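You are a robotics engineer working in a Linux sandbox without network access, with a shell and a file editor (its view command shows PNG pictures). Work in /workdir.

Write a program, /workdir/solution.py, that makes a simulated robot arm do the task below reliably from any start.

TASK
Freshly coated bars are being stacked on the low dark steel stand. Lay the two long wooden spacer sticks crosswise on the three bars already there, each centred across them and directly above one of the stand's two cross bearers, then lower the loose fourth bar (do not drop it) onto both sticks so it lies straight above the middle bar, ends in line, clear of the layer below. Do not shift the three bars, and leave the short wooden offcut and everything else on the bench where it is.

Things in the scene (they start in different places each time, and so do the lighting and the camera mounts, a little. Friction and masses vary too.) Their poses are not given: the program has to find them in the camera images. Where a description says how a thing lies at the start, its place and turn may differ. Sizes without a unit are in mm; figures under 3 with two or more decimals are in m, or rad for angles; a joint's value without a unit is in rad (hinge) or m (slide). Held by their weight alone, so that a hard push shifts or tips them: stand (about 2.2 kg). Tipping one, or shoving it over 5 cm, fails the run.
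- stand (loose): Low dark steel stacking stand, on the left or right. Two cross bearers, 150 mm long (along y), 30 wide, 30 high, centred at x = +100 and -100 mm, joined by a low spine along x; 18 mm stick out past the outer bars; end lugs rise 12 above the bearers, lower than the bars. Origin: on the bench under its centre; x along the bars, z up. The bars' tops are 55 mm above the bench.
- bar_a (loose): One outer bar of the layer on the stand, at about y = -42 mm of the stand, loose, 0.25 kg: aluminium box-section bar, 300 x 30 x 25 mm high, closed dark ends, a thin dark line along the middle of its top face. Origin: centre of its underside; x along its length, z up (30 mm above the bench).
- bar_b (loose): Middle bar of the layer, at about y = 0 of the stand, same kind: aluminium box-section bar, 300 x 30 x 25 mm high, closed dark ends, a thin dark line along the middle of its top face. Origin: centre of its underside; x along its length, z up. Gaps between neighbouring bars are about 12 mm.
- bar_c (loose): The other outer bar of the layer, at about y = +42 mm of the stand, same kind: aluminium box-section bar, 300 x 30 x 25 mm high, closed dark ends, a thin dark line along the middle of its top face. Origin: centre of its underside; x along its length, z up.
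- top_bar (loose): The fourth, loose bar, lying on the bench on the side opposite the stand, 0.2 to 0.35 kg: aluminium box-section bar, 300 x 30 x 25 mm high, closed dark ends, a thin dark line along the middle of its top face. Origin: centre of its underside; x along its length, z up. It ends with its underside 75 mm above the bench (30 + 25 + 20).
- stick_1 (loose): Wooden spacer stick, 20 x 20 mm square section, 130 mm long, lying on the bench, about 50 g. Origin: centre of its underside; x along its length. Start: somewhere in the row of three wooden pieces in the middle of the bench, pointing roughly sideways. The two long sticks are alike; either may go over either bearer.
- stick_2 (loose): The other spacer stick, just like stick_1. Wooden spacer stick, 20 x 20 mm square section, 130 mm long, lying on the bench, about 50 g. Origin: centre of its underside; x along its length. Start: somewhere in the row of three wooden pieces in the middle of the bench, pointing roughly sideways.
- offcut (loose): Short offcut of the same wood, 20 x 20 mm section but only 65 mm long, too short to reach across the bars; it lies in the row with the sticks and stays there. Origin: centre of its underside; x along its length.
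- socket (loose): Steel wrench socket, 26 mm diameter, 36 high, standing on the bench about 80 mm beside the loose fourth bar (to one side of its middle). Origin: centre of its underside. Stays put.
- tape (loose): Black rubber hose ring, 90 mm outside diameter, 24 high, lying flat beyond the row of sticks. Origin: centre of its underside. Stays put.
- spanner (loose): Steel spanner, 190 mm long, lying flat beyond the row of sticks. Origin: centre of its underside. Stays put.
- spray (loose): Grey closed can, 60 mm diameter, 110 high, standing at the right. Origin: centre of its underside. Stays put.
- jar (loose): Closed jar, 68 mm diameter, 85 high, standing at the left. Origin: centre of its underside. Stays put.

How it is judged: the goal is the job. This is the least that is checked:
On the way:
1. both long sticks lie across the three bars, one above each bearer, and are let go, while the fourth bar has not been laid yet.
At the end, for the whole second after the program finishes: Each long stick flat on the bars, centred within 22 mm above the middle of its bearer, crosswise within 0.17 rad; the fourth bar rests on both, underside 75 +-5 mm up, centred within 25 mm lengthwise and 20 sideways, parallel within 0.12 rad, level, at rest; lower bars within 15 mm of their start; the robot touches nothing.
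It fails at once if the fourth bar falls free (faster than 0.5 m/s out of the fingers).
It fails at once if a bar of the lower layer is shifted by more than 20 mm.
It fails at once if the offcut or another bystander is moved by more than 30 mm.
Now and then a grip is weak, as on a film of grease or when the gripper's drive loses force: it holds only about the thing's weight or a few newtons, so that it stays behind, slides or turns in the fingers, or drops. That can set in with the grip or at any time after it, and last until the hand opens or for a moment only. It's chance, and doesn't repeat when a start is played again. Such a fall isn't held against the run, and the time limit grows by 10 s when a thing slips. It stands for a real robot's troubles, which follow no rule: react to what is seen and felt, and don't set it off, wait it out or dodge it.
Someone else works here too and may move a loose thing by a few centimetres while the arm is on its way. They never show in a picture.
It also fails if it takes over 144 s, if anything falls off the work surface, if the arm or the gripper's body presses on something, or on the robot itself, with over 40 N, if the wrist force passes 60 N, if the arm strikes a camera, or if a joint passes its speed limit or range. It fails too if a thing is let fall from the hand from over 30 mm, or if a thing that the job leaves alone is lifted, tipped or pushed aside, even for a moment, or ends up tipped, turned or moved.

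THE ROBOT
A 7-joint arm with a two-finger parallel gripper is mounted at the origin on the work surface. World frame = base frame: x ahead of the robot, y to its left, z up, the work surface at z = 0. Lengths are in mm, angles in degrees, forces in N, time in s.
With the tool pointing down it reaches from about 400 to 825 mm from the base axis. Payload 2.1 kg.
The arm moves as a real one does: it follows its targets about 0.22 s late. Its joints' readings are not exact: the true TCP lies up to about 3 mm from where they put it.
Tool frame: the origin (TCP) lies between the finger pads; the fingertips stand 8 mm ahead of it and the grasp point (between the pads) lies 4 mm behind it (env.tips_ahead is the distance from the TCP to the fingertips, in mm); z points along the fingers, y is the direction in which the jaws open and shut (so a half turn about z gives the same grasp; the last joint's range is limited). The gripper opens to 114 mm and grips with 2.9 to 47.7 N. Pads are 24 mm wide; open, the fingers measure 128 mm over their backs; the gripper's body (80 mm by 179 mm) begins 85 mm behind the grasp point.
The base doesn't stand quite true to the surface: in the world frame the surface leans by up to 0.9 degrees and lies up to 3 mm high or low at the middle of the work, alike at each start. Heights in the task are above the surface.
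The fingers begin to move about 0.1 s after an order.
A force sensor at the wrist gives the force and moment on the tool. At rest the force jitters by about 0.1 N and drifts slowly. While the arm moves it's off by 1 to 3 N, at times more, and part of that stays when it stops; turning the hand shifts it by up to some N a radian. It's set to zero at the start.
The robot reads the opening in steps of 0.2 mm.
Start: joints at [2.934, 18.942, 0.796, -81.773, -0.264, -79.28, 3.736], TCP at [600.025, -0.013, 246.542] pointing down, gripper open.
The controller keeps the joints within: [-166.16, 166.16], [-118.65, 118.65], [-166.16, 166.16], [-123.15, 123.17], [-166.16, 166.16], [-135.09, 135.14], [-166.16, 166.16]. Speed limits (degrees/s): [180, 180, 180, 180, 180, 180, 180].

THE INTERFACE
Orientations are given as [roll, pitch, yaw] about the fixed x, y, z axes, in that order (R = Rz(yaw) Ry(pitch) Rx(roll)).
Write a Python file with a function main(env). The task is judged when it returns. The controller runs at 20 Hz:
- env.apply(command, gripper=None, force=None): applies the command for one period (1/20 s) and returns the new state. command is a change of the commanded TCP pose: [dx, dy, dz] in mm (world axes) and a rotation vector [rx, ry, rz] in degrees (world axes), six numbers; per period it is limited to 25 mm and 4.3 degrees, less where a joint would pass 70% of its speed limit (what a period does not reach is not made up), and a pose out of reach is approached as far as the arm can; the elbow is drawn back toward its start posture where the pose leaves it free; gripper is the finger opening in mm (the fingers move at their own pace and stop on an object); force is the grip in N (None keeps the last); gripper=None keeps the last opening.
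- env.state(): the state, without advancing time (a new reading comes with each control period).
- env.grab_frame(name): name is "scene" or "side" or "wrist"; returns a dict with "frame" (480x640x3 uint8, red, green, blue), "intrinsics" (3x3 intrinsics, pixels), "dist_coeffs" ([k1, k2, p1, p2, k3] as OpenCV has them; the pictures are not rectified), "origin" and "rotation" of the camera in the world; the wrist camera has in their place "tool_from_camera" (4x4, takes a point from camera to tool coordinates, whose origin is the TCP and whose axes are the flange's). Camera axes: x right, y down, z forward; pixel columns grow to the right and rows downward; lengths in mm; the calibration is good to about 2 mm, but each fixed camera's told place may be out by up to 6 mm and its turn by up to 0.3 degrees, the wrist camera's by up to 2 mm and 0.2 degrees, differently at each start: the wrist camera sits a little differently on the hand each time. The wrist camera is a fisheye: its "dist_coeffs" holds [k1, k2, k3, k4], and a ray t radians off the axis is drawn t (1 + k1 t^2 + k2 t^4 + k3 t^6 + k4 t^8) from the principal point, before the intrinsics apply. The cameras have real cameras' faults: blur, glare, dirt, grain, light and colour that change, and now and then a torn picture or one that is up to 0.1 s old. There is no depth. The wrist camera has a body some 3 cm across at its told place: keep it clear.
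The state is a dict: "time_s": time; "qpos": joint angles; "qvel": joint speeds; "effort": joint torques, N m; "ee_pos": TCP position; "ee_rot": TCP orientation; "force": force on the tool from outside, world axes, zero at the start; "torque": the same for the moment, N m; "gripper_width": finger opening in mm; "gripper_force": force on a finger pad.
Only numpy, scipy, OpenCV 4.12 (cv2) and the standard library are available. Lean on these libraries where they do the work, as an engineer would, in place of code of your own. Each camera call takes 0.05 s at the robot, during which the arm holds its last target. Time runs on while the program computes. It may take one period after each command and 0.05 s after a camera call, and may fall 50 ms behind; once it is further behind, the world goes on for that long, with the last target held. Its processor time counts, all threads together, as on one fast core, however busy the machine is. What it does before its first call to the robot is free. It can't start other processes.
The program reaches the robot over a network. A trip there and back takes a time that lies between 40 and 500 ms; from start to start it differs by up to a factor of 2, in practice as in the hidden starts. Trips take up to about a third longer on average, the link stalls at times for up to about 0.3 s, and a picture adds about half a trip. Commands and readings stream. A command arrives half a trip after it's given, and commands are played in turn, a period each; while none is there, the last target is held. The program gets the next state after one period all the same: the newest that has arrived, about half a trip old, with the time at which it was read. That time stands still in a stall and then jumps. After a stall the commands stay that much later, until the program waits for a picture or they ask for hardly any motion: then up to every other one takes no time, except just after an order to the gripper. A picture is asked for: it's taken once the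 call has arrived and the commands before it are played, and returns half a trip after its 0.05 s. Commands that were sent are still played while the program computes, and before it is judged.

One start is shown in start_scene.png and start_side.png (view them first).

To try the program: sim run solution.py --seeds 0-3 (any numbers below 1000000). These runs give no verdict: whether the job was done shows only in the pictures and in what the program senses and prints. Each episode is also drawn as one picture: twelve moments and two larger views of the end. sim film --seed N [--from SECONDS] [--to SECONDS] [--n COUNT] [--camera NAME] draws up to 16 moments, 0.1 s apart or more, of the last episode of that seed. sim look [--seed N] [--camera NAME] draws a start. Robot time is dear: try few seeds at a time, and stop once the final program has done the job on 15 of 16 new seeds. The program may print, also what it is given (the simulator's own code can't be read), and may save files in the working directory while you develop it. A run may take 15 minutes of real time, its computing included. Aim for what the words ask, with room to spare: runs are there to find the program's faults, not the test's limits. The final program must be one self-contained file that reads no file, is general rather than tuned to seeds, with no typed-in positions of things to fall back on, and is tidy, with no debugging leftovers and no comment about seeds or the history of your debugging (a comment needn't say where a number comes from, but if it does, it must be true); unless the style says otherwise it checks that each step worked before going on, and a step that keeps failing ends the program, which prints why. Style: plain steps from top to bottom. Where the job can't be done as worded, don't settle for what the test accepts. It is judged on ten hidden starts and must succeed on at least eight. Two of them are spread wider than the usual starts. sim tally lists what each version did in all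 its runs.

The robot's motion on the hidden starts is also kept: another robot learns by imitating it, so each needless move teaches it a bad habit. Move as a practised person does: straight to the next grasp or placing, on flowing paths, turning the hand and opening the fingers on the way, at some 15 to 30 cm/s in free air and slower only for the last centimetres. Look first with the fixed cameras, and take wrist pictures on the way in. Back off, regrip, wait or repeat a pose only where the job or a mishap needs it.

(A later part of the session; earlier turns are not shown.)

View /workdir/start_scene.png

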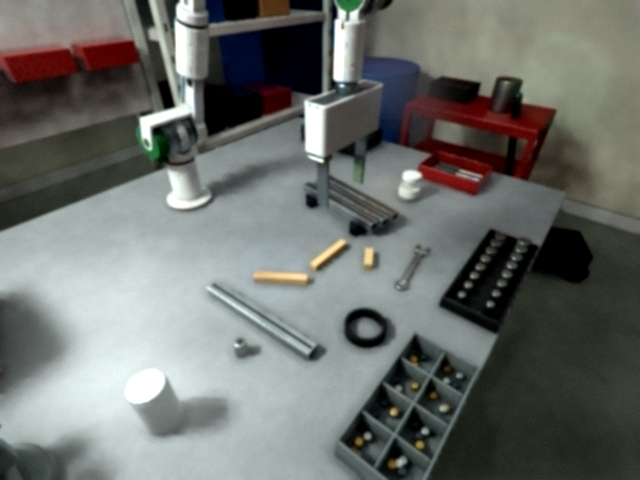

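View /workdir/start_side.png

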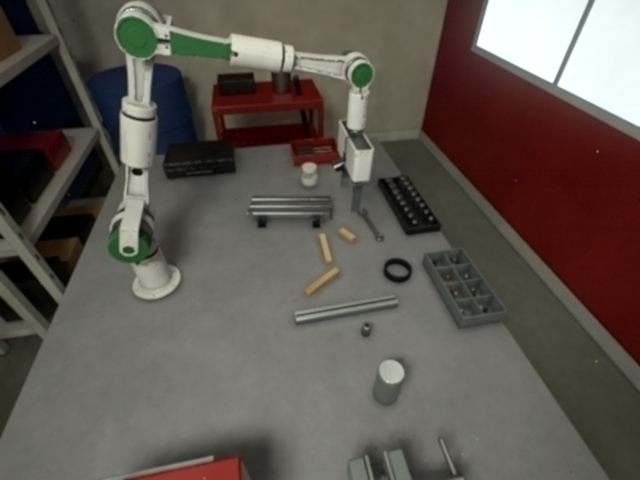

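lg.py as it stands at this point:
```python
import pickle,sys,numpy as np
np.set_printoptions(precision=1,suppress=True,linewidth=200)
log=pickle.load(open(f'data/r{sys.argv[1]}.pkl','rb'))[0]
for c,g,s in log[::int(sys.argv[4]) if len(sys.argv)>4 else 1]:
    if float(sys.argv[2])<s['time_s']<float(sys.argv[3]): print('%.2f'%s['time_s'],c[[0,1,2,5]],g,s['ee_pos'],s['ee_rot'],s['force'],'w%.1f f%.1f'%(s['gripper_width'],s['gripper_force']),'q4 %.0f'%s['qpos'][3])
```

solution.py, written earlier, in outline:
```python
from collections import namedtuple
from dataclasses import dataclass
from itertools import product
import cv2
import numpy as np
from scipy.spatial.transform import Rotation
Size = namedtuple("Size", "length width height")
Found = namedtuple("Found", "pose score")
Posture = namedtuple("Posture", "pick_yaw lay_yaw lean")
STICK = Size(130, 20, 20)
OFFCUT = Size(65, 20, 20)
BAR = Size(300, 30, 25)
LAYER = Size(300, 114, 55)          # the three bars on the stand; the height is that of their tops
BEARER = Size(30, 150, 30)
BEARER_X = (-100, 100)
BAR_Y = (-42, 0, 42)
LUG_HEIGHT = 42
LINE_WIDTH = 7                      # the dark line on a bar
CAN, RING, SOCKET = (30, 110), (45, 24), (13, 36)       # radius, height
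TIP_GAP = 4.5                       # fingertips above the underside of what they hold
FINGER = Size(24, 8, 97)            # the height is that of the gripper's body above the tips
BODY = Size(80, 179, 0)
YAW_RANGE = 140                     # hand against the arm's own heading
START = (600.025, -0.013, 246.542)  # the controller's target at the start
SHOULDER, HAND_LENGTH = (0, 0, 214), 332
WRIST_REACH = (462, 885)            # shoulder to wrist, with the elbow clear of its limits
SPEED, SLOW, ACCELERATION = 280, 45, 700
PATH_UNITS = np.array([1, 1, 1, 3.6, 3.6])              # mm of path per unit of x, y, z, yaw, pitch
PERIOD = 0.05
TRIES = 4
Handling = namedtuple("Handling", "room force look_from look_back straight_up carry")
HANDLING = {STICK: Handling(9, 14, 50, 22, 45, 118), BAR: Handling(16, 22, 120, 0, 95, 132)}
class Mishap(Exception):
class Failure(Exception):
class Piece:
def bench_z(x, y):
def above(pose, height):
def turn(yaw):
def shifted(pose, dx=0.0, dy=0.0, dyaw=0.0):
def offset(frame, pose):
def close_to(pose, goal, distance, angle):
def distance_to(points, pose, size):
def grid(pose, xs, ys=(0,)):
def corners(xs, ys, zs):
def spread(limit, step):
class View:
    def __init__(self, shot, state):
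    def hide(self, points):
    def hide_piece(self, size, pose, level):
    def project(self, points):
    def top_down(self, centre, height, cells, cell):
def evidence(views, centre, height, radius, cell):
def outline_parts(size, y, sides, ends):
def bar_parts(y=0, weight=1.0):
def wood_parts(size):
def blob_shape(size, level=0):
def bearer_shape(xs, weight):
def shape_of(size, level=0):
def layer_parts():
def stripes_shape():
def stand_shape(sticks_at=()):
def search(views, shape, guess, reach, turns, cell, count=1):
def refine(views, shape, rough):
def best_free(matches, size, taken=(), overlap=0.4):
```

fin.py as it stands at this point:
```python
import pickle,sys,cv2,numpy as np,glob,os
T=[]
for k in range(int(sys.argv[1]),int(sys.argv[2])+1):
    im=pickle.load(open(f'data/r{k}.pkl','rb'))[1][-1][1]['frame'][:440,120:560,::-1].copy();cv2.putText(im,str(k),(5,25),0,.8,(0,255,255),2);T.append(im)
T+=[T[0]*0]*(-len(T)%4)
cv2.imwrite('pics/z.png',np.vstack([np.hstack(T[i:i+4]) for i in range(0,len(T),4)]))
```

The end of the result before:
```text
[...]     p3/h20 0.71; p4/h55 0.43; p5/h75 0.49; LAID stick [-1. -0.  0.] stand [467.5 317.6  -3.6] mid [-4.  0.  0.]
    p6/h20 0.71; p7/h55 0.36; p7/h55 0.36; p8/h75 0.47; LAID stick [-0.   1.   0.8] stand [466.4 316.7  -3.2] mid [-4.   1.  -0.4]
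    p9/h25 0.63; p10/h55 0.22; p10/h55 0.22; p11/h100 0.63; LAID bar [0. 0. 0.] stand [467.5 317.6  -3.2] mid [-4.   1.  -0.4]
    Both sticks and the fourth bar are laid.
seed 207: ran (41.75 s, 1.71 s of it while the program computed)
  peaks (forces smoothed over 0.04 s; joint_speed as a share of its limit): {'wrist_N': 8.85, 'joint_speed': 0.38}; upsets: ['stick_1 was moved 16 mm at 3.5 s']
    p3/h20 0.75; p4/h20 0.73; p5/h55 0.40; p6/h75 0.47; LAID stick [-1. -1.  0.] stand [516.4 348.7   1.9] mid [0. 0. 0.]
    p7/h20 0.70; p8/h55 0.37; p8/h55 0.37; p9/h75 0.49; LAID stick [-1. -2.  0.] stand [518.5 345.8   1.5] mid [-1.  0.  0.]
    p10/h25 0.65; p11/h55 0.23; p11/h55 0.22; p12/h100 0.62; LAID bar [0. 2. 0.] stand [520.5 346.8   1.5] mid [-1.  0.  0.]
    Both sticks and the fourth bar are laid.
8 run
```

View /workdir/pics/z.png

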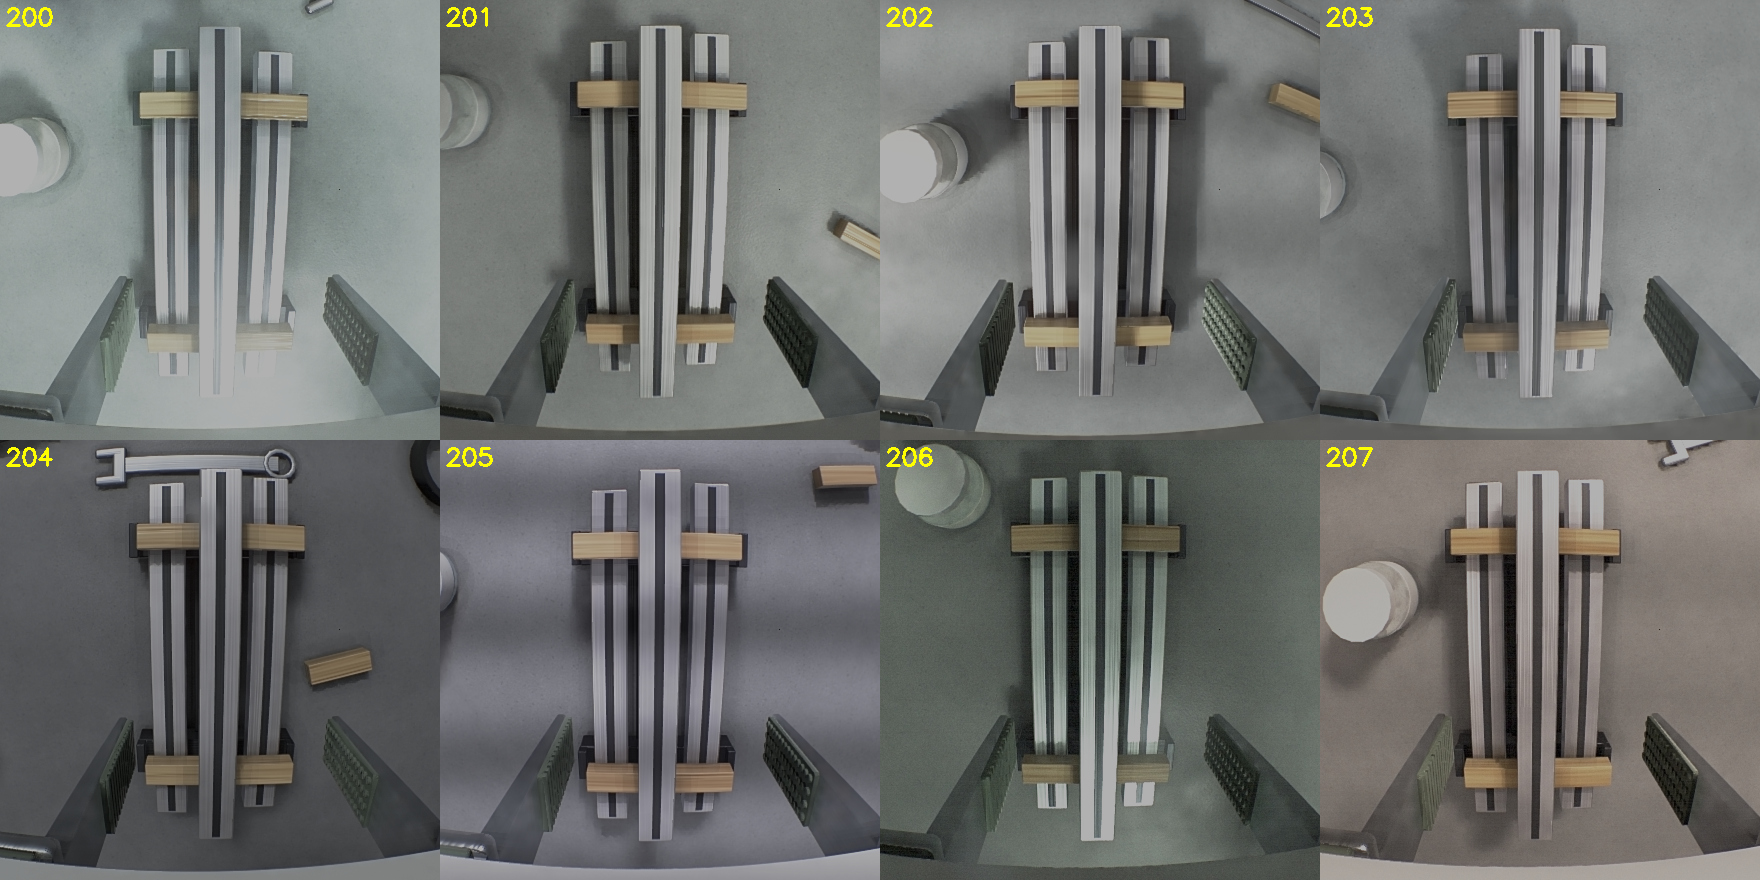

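```bash
cd /workdir; sim run solution.py --seeds 208-215 | grep -v -e drawn -e printed; cat > df.py <<'E'
import cv2,glob,numpy as np
T=[];W=[]
for k in range(200,216):
    im=cv2.imread(glob.glob(f'pics/film_*_{k}.png')[-1]);a,b=im[:225,:300],im[450:675,900:1200]
    d=np.clip(128+2*(b.astype(int)-a),0,255).astype('u1')
    t=cv2.resize(d[55:220,40:260],None,fx=2.2,fy=2.2,interpolation=cv2.INTER_CUBIC);cv2.putText(t,str(k),(5,25),0,.8,(0,255,255),2);T.append(t)
    if k>207: W.append(cv2.resize(im[675:],None,fx=.8,fy=.8,interpolation=cv2.INTER_AREA))
cv2.imwrite('pics/z.png',np.vstack([np.hstack(T[i:i+4]) for i in range(0,16,4)]))
cv2.imwrite('pics/w.png',np.vstack([np.hstack(W[i:i+2]) for i in range(0,8,2)]))
E
python3 df.py
```

View /workdir/pics/z.png

View /workdir/pics/w.png

```text
seed 208: ran (44.9 s, 1.58 s of it while the program computed)
  peaks (forces smoothed over 0.04 s; joint_speed as a share of its limit): {'wrist_N': 9.95, 'joint_speed': 0.33}
    Both sticks and the fourth bar are laid.
seed 209: ran (55.38 s, 1.97 s of it while the program computed)
  peaks (forces smoothed over 0.04 s; joint_speed as a share of its limit): {'wrist_N': 33.52, 'joint_speed': 0.35}
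    At 8.3 s: the grip on the stick is weak.
    At 10.4 s: the fingers closed to 38 mm, which is not the stick.
    Both sticks and the fourth bar are laid.
seed 210: ran (42.24 s, 1.7 s of it while the program computed)
  peaks (forces smoothed over 0.04 s; joint_speed as a share of its limit): {'wrist_N': 10.53, 'joint_speed': 0.41}; upsets: ['stick_1 was moved 23 mm at 6.7 s']
    Both sticks and the fourth bar are laid.
seed 211: ran (43.1 s, 1.55 s of it while the program computed)
  peaks (forces smoothed over 0.04 s; joint_speed as a share of its limit): {'wrist_N': 8.06, 'joint_speed': 0.4}; upsets: ['stick_1 was moved 22 mm at 4.2 s']
    Both sticks and the fourth bar are laid.
seed 212: ran (39.43 s, 1.81 s of it while the program computed)
  peaks (forces smoothed over 0.04 s; joint_speed as a share of its limit): {'wrist_N': 12.08, 'joint_speed': 0.41}
    Both sticks and the fourth bar are laid.
seed 213: ran (37.53 s, 1.72 s of it while the program computed)
  peaks (forces smoothed over 0.04 s; joint_speed as a share of its limit): {'wrist_N': 10.32, 'joint_speed': 0.35}
    Both sticks and the fourth bar are laid.
seed 214: ran (38.54 s, 1.88 s of it while the program computed)
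  peaks (forces smoothed over 0.04 s; joint_speed as a share of its limit): {'wrist_N': 9.51, 'joint_speed': 0.42}; upsets: ['stick_1 was moved 24 mm at 3.6 s']
    Both sticks and the fourth bar are laid.
seed 215: ran (44.13 s, 1.74 s of it while the program computed)
  peaks (forces smoothed over 0.04 s; joint_speed as a share of its limit): {'wrist_N': 9.69, 'joint_speed': 0.4}; upsets: ['stick_1 was moved 25 mm at 3.2 s']
    At 19.7 s: the grip on the stick is weak.
    Both sticks and the fourth bar are laid.
8 run
```

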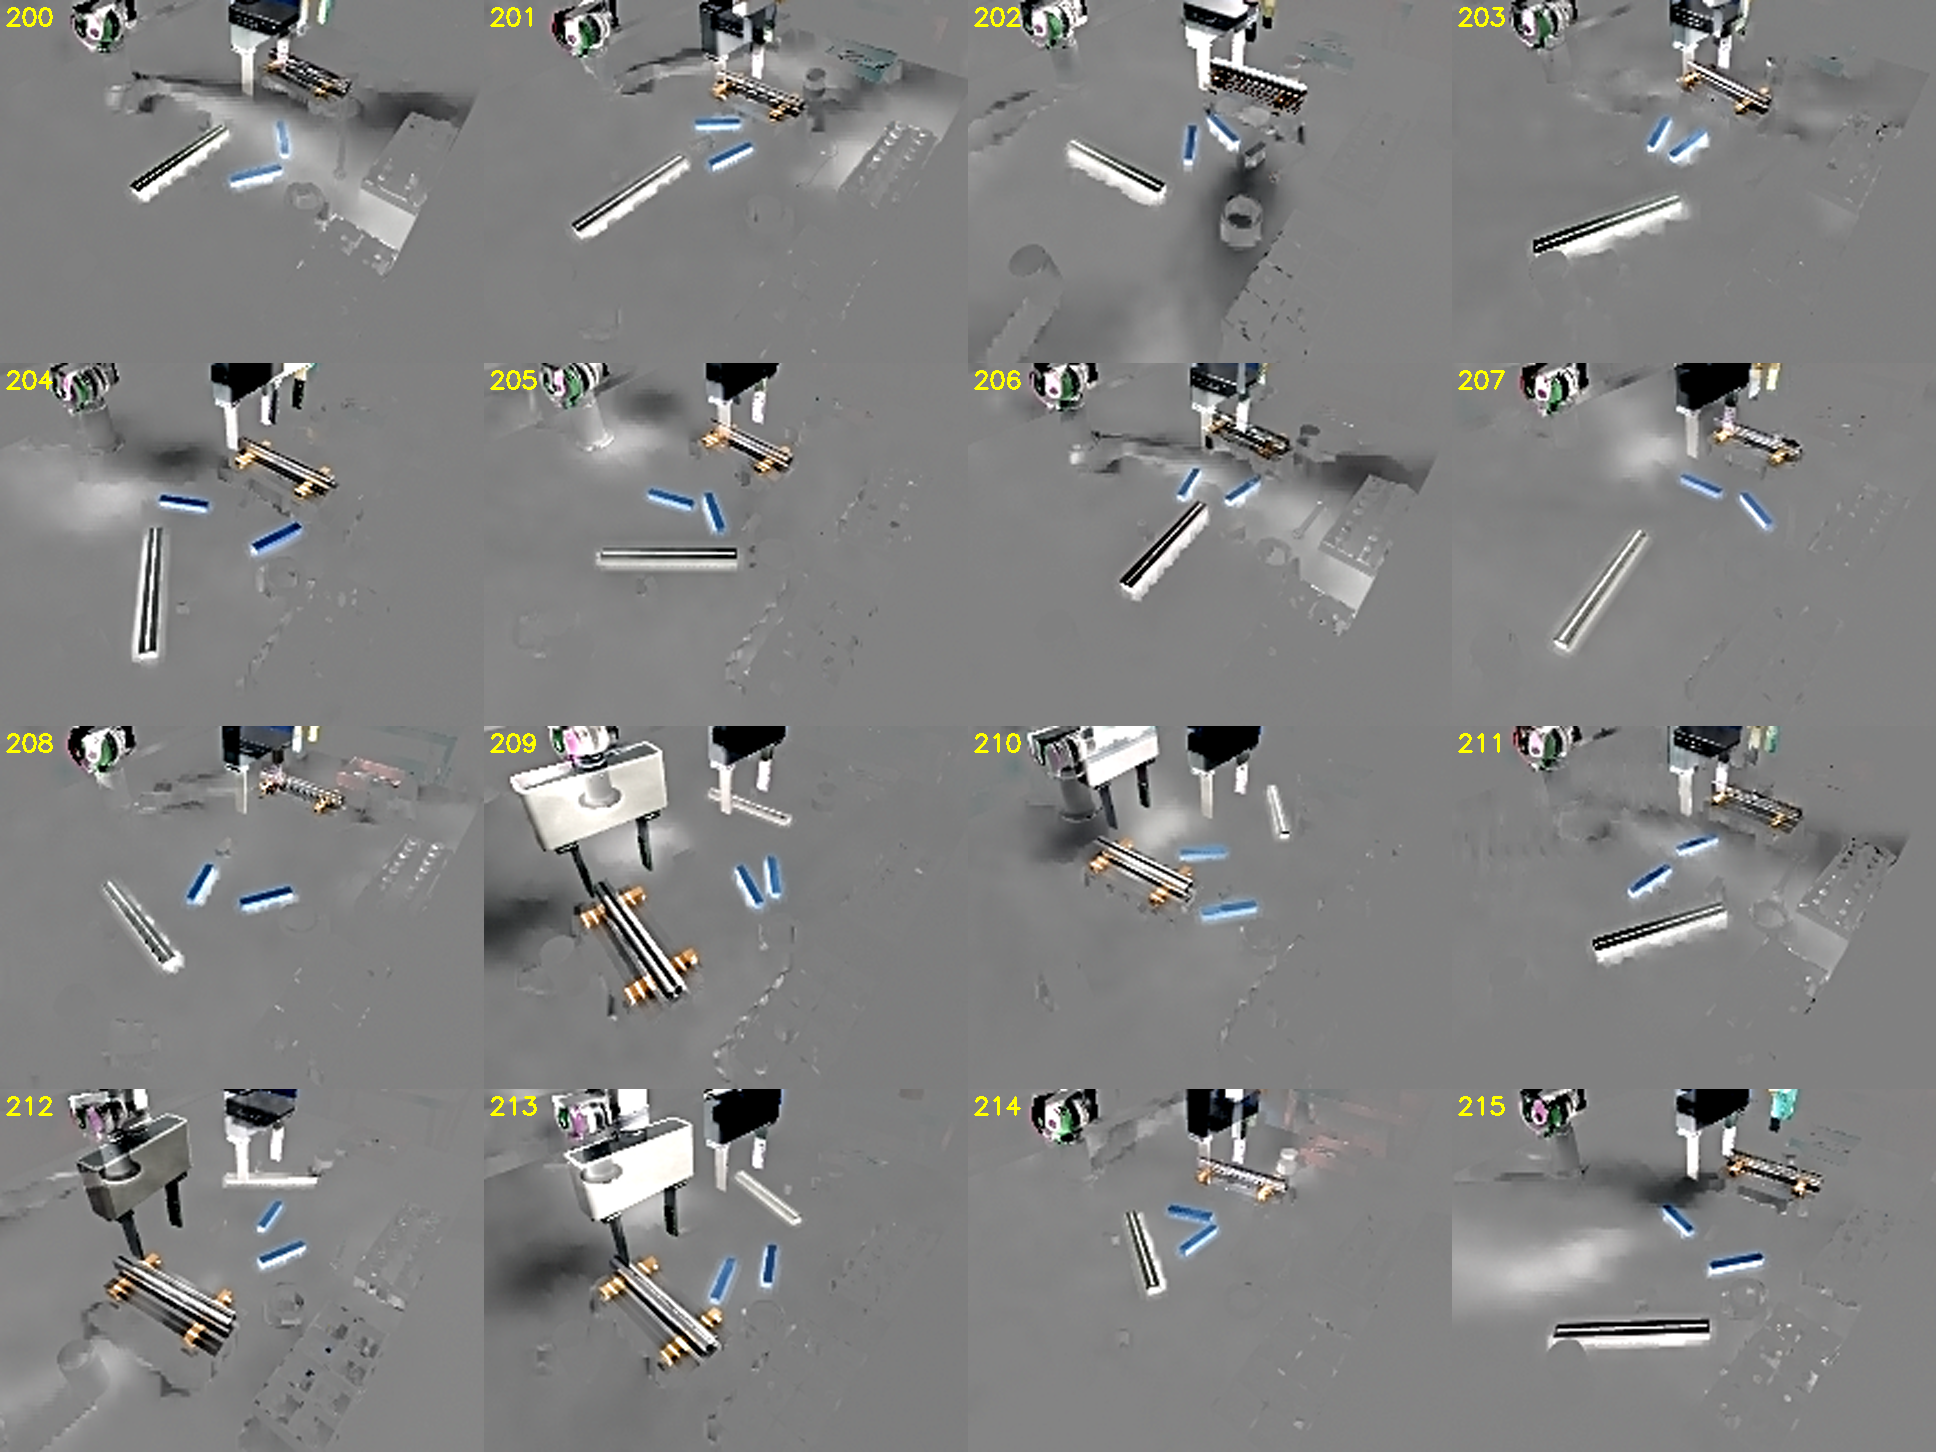

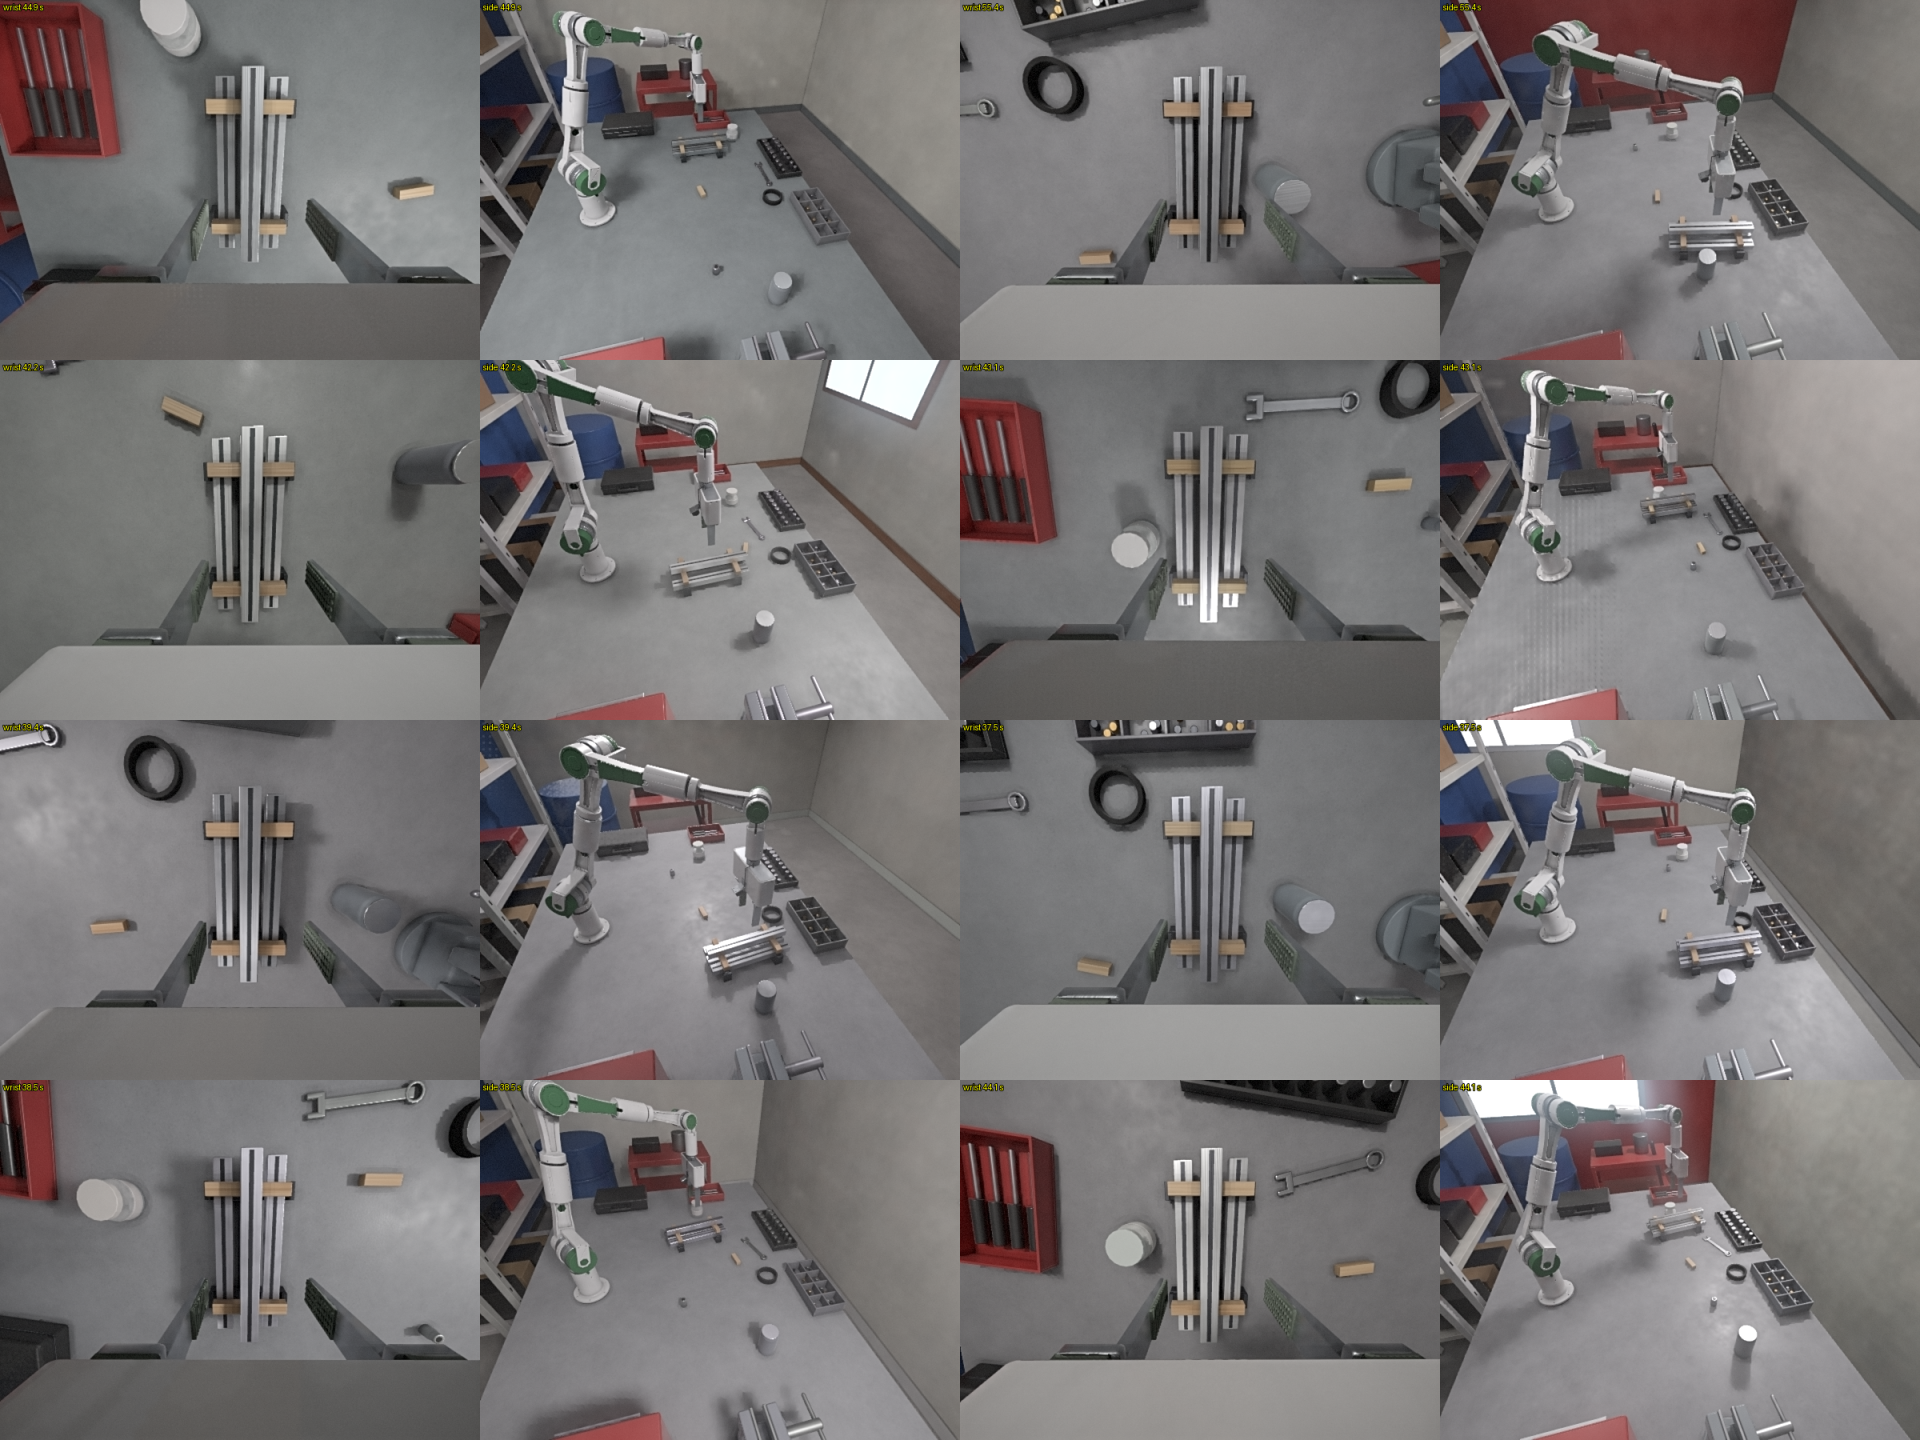

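```bash
cd /workdir; f=$(sim film --seed 209 --from 7.3 --to 11.05 --n 16 --camera wrist | grep -o '/workdir[^ ]*png'); cp $f pics/z.png; sim tally | tail -15; python3 lg.py 103 17.7 20.2
```

View /workdir/pics/z.png

```text
versions 1-3: 34 runs
version 4, dev.py: 1 runs, on seeds 3; peak wrist force 9 N, highest fall 0 mm, largest shift of a thing to be left alone 0 mm
version 5, dev.py: 2 runs, on seeds 24-25; peak wrist force 13 N, highest fall 0 mm, largest shift of a thing to be left alone 8 mm
version 6, dev.py: 3 runs, on seeds 19-20,29; peak wrist force 11 N, highest fall 0 mm, largest shift of a thing to be left alone 0 mm
version 7, dev.py: 1 runs, on seeds 27; peak wrist force 10 N, highest fall 44 mm, largest shift of a thing to be left alone 0 mm
version 8, dev.py: 1 runs, on seeds 11; peak wrist force 9 N, highest fall 93 mm, largest shift of a thing to be left alone 7 mm
version 9, dev.py: 1 runs, on seeds 30; peak wrist force 9 N, highest fall 75 mm, largest shift of a thing to be left alone 3 mm
version 10, dev.py: 8 runs, on seeds 100-107; peak wrist force 14 N, highest fall 0 mm, largest shift of a thing to be left alone 0 mm
version 11, dev.py: 1 runs, on seeds 107; peak wrist force 10 N, highest fall 0 mm, largest shift of a thing to be left alone 0 mm
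version 12, dev.py: 1 runs, on seeds 22; peak wrist force 11 N, highest fall 85 mm, largest shift of a thing to be left alone 1 mm
version 13, dev.py: 1 runs, on seeds 6; peak wrist force 60 N, highest fall 76 mm, largest shift of a thing to be left alone 6 mm
version 14, dev.py: 8 runs, on seeds 200-207; peak wrist force 11 N, highest fall 0 mm, largest shift of a thing to be left alone 0 mm
version 15, solution.py as it stands: 8 runs, on seeds 208-215; peak wrist force 34 N, highest fall 3 mm, largest shift of a thing to be left alone 1 mm
17.74 [0. 0. 1. 0.] 0 [445.1 -97.1   9. ] [-180.    -0.   -30.8] [-0.4 -0.   3. ] w19.9 f14.0 q4 -119
17.79 [0. 0. 2. 0.] 0 [445.1 -97.1   9. ] [-180.    -0.1  -30.8] [-0.1 -0.1  3.8] w19.9 f14.0 q4 -119
17.83 [0.  0.  2.3 0. ] 0 [445.1 -97.1   8.9] [-180.    -0.1  -30.8] [0.1 0.2 2. ] w19.9 f14.0 q4 -119
17.88 [0.  0.  3.3 0. ] 0 [444.6 -96.9   8.5] [-180.     0.   -30.8] [-0.2  0.1 -0. ] w20.0 f6.6 q4 -119
17.95 [0. 0. 4. 0.] 0 [444.5 -96.9   8.2] [180.    0.  -30.8] [0.1 0.2 0.4] w20.0 f6.0 q4 -119
18.01 [0.  0.  3.7 0. ] 0 [444.3 -96.9   8.1] [180.    0.  -30.8] [ 0.2 -0.1  0.3] w20.0 f6.0 q4 -119
18.06 [0.  0.  2.7 0. ] 0 [444.1 -96.9   8. ] [180.    0.1 -30.8] [ 0.2 -0.1  0.4] w20.0 f6.0 q4 -119
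18.07 [0.  0.  1.3 0. ] 0 [444.1 -96.8   8. ] [180.    0.1 -30.8] [0.3 0.1 0.4] w20.0 f6.0 q4 -119
18.11 [ 0.   0.  -0.8  0. ] 0 [444.  -96.8   8. ] [180.    0.1 -30.8] [ 0.2 -0.1  0.2] w20.0 f6.0 q4 -119
18.15 [ 0.  0. -2.  0.] 0 [443.8 -96.8   8. ] [180.    0.1 -30.8] [ 0.  -0.2 -0.4] w20.0 f6.0 q4 -119
18.15 [ 0.   0.  -2.1  0. ] 0 [443.8 -96.8   8. ] [180.    0.1 -30.8] [ 0.  -0.2 -0.4] w20.0 f6.0 q4 -119
18.15 [ 0.   0.  -2.7  0. ] 0 [443.8 -96.8   8. ] [180.    0.1 -30.8] [ 0.  -0.2 -0.4] w20.0 f6.0 q4 -119
18.15 [ 0.   0.  -4.1  0. ] 0 [443.8 -96.8   8. ] [180.    0.1 -30.8] [ 0.  -0.2 -0.4] w20.0 f6.0 q4 -119
18.38 [ 0.   0.  -3.7  0. ] 0 [443.3 -96.8  13.9] [179.9   0.3 -30.8] [ 0.1  0.1 -1.6] w20.0 f6.0 q4 -118
18.44 [ 0.   0.  -2.7  0. ] 0 [443.8 -96.9  17.5] [179.9   0.2 -30.8] [ 0.2 -0.1 -0.5] w20.0 f6.0 q4 -118
18.49 [ 0.   0.  -1.6  0. ] 0 [444.3 -97.   20.5] [179.9   0.1 -30.8] [-0.2  0.  -0.3] w20.0 f6.0 q4 -118
18.56 [ 0.   0.  -0.5  0. ] 0 [444.7 -97.   23.4] [180.    0.1 -30.8] [ 0.2 -0.6 -0.2] w20.0 f6.0 q4 -118
18.60 [0. 0. 0. 0.] 0 [444.8 -97.   24.6] [180.    0.  -30.8] [-0.  -0.6 -0.5] w20.0 f6.0 q4 -118
18.65 [0. 0. 0. 0.] 0 [444.8 -97.   25.7] [180.    0.  -30.8] [-0.3 -0.1 -0.4] w20.0 f6.0 q4 -118
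18.68 [0. 0. 0. 0.] 0 [444.8 -97.   26.2] [180.    0.  -30.8] [-0.4 -0.3 -0.6] w20.0 f6.0 q4 -118
18.70 [0. 0. 0. 0.] 0 [444.8 -97.   26.6] [180.    0.  -30.8] [-0.2 -0.5 -0.4] w20.0 f6.0 q4 -118
18.75 [0. 0. 0. 0.] 38.0 [445.  -97.1  26.9] [180.   -0.  -30.8] [ 0.1 -0.  -0.3] w20.0 f6.0 q4 -118
18.84 [0. 0. 0. 0.] 38.0 [444.9 -97.   26.9] [-180.    -0.   -30.8] [-0.3 -0.4 -0.2] w20.0 f6.0 q4 -118
18.90 [0. 0. 0. 0.] 38.0 [445.7 -97.1  25.9] [-180.    -0.1  -30.8] [-0.2 -0.3 -0.3] w20.0 f6.0 q4 -118
18.94 [0. 0. 0. 0.] 38.0 [446.8 -97.3  24.4] [-179.9   -0.2  -30.8] [-0.6 -0.4 -0.6] w20.0 f6.0 q4 -118
18.99 [0. 0. 0. 0.] 38.0 [448.4 -97.5  21.7] [-179.8   -0.4  -30.8] [-0.2  0.4 -0.6] w20.0 f6.0 q4 -118
19.02 [0. 0. 0. 0.] 38.0 [448.6 -97.5  20.3] [-179.8   -0.4  -30.8] [-0.  -0.2 -0.7] w20.0 f6.0 q4 -118
19.06 [0. 0. 0. 0.] 38.0 [447.9 -97.3  17.8] [-179.8   -0.3  -30.8] [-0.9 -0.3 -1.1] w20.0 f6.0 q4 -118
19.12 [0. 0. 0. 0.] 38.0 [447.  -97.2  14.6] [-179.9   -0.2  -30.8] [-0.2 -0.2 -1.2] w20.0 f6.0 q4 -118
19.17 [0. 0. 0. 0.] 38.0 [446.5 -97.2  12.7] [-179.9   -0.2  -30.8] [ 0.2  0.1 -0.9] w20.0 f6.0 q4 -118
19.20 [0. 0. 0. 0.] 38.0 [446.3 -97.2  11.7] [-179.9   -0.1  -30.8] [-0.1  0.2 -0.7] w20.0 f6.0 q4 -118
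19.25 [0. 0. 0. 0.] 38.0 [446.  -97.2  10.7] [-180.    -0.1  -30.8] [-0.2 -0.1 -0.5] w20.0 f6.0 q4 -118
19.32 [0. 0. 0. 0.] 38.0 [445.7 -97.1   9.8] [-180.    -0.1  -30.8] [-0.3  0.1 -0.4] w20.0 f6.0 q4 -118
19.40 [0. 0. 0. 0.] 38.0 [445.6 -97.2   9.3] [-180.    -0.1  -30.8] [-0.1 -0.  -0. ] w24.5 f0.0 q4 -118
19.45 [0. 0. 0. 0.] 38.0 [445.5 -97.1   9.2] [-180.    -0.1  -30.8] [-0.2 -0.1 -0. ] w30.4 f0.0 q4 -118
19.49 [0. 0. 0. 0.] 38.0 [445.5 -97.1   9. ] [-180.    -0.1  -30.8] [-0.5 -0.2 -0.1] w34.7 f0.0 q4 -118
19.54 [0. 0. 0. 0.] 38.0 [445.4 -97.1   8.9] [-180.    -0.   -30.8] [-0.2 -0.4 -0.1] w36.9 f0.0 q4 -118
19.58 [0. 0. 0. 0.] 38.0 [445.3 -97.1   8.8] [-180.    -0.   -30.8] [-0.2 -0.5  0.4] w37.6 f0.0 q4 -118
19.64 [0. 0. 0. 0.] 0 [445.2 -97.1   8.8] [-180.    -0.   -30.8] [-0.2 -0.2 -0.1] w37.9 f0.0 q4 -118
19.69 [0. 0. 0. 0.] 0 [445.1 -97.1   8.7] [-180.    -0.   -30.8] [-0.2 -0.3 -0.4] w37.9 f0.0 q4 -118
19.71 [0. 0. 0. 0.] 0 [445.1 -97.1   8.7] [-180.    -0.   -30.8] [-0.1 -0.2 -0.2] w37.9 f0.0 q4 -118
19.76 [0. 0. 0. 0.] 0 [445.  -97.    8.6] [-180.    -0.   -30.8] [-0.1 -0.3 -0.3] w37.9 f0.0 q4 -118
19.85 [0. 0. 0. 0.] 0 [444.9 -97.    8.5] [180.    0.  -30.8] [ 0.  -0.2 -0.1] w38.1 f0.0 q4 -118
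19.90 [0. 0. 0. 0.] 0 [444.8 -97.    8.5] [180.    0.  -30.8] [ 0.1 -0.3 -0.1] w38.1 f0.0 q4 -118
19.95 [0. 0. 0. 0.] 0 [444.7 -97.    8.4] [180.    0.  -30.8] [-0.1 -0.1 -0.3] w38.1 f0.0 q4 -118
20.00 [0. 0. 0. 0.] 0 [444.7 -97.    8.4] [180.    0.  -30.8] [-0.1 -0.1 -0.2] w38.1 f0.0 q4 -118
20.05 [0. 0. 0. 0.] 0 [444.6 -97.    8.4] [180.    0.  -30.8] [-0.1 -0.2 -0.2] w38.1 f0.0 q4 -118
20.07 [0. 0. 0. 0.] 0 [444.5 -97.    8.3] [180.    0.  -30.8] [-0.  -0.3 -0.2] w38.1 f0.0 q4 -118
20.12 [0. 0. 0. 0.] 0 [444.5 -97.    8.3] [180.    0.  -30.8] [-0.  -0.2 -0.2] w38.1 f0.0 q4 -118
```

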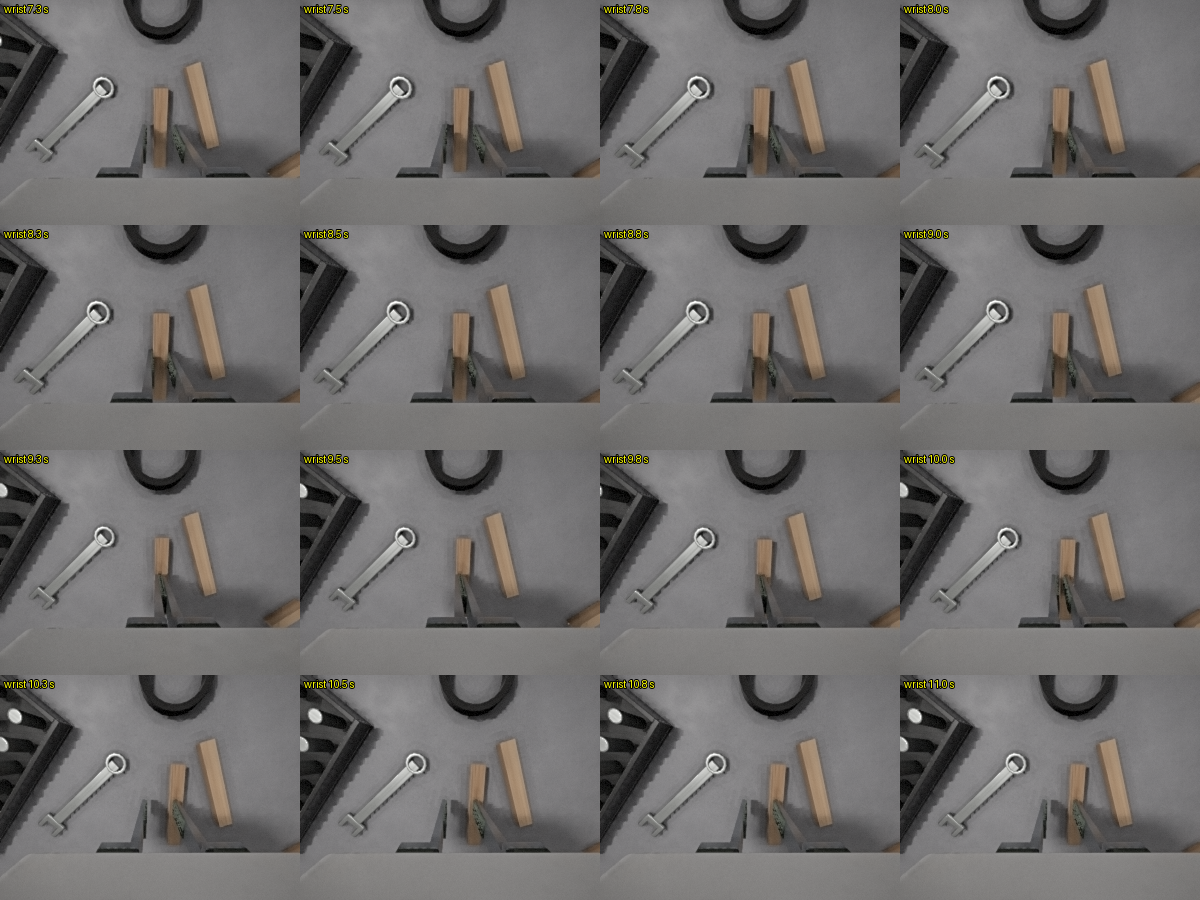

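```bash
cd /workdir; cat > t6.py <<'E'
from solution import *
import pickle
T=[]
for k in (24,25):
    im=cv2.imread(f'pics/film_37_{k}.png');a=im[:225,:300]
    T.append(np.hstack([cv2.resize(np.clip(128+2*(im[r*225:r*225+225,900:1200].astype(int)-a),0,255).astype('u1')[55:220,40:260],None,fx=2.9,fy=2.9,interpolation=cv2.INTER_CUBIC) for r in range(3)]))
cv2.imwrite('pics/z.png',np.vstack(T))
E
python3 t6.py; python3 lg.py 25 31 33.2 2
```

View /workdir/pics/z.png

```text
31.02 [0. 0. 0. 0.] 62 [ 548.7 -326.    75.4] [-180.   -0.  103.] [ 0.8 -0.5 -0. ] w62.0 f0.0 q4 -87
31.15 [0. 0. 0. 0.] 0 [ 548.1 -327.    56.9] [-180.    -0.   103.2] [-0.4 -0.3 -0.4] w62.0 f0.0 q4 -88
31.24 [0. 0. 0. 0.] 0 [ 547.8 -327.3   46.5] [-180.    -0.   103.3] [-0.4 -0.2 -0. ] w62.0 f0.0 q4 -89
31.32 [0. 0. 0. 0.] 0 [ 547.7 -327.4   39.4] [-180.    -0.   103.3] [-0.9 -0.   0.4] w62.0 f0.0 q4 -89
31.43 [0. 0. 0. 0.] 0 [ 547.7 -327.5   33.1] [180.   -0.  103.4] [-0.2 -0.1  0.6] w62.0 f0.0 q4 -90
31.56 [0. 0. 0. 0.] 0 [ 547.7 -327.5   26.3] [180.    0.  103.4] [-0.1  0.   0. ] w62.0 f0.0 q4 -90
31.67 [0. 0. 0. 0.] 0 [ 547.6 -327.4   22.1] [-180.    -0.   103.4] [ 0.2  0.2 -0.1] w62.0 f0.0 q4 -90
31.76 [0. 0. 0. 0.] 0 [ 547.6 -327.4   20.3] [-180.    -0.   103.4] [-0.3  0.1  0. ] w61.8 f0.0 q4 -90
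31.87 [0. 0. 0. 0.] 0 [ 547.7 -327.5   19.5] [180.    0.  103.4] [-0.2  0.2 -0.3] w51.6 f0.0 q4 -90
31.97 [0. 0. 0. 0.] 0 [ 547.7 -327.5   19.2] [180.    0.  103.4] [-0.3  0.1 -0.2] w38.6 f0.0 q4 -90
32.08 [0. 0. 0. 0.] 0 [ 548.5 -327.6   19. ] [179.9   0.1 103.4] [0.2 0.5 1.4] w29.9 f22.0 q4 -90
32.15 [0.  0.  2.2 0. ] 0 [ 548.5 -327.6   19. ] [179.9   0.1 103.4] [0.1 0.3 2.2] w29.9 f22.0 q4 -90
32.25 [0. 0. 6. 0.] 0 [ 548.5 -327.6   19. ] [179.9   0.  103.4] [-0.   0.6  3.2] w29.9 f22.0 q4 -90
32.33 [0.  0.  9.4 0. ] 0 [ 548.5 -327.6   19. ] [179.9   0.  103.4] [0.1 0.6 5. ] w29.9 f22.0 q4 -90
32.46 [ 0.   0.  12.9  0. ] 0 [ 548.4 -327.6   18.9] [180.    0.  103.4] [0.1 1.  6.8] w29.9 f22.0 q4 -90
32.56 [ 0.   0.  13.9  0. ] 0 [ 548.5 -327.6   18.9] [180.    0.  103.4] [-0.   0.9  7.7] w29.9 f22.0 q4 -90
32.66 [-1.1  4.  12.9  0.5] 0 [ 548.5 -327.6   18.9] [-180.    -0.   103.4] [0.  1.  7.7] w29.9 f22.0 q4 -90
32.75 [-3.  11.1  5.6  1.4] 0 [ 548.5 -327.6   19. ] [180.   -0.  103.4] [-0.   0.7  5.6] w29.9 f22.0 q4 -90
32.86 [-3.2 12.   2.3  1.5] 0 [ 546.4 -326.6   19.5] [-179.8   -0.2  103.4] [-0.3 -0.  -2.4] w29.9 f22.0 q4 -90
32.92 [-3.3 12.2  0.8  1.6] 0 [ 543.9 -325.5   22.8] [-179.5   -0.5  103.3] [-0.5 -0.2 -2.7] w29.9 f22.0 q4 -90
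33.02 [-3.3 12.2  0.   1.6] 0 [ 542.  -324.6   33.2] [-179.3   -0.6  103.3] [-0.1  0.2 -3.5] w29.9 f22.0 q4 -90
33.08 [-3.3 12.2  0.   1.6] 0 [ 542.5 -324.9   43.9] [-179.4   -0.6  103.3] [ 0.8 -0.  -1.6] w29.9 f22.0 q4 -90
33.17 [-3.3 12.2  0.   1.6] 0 [ 545.8 -326.7   66. ] [-179.8   -0.2  103.3] [ 1.3 -0.5 -3.2] w29.9 f22.0 q4 -88
```

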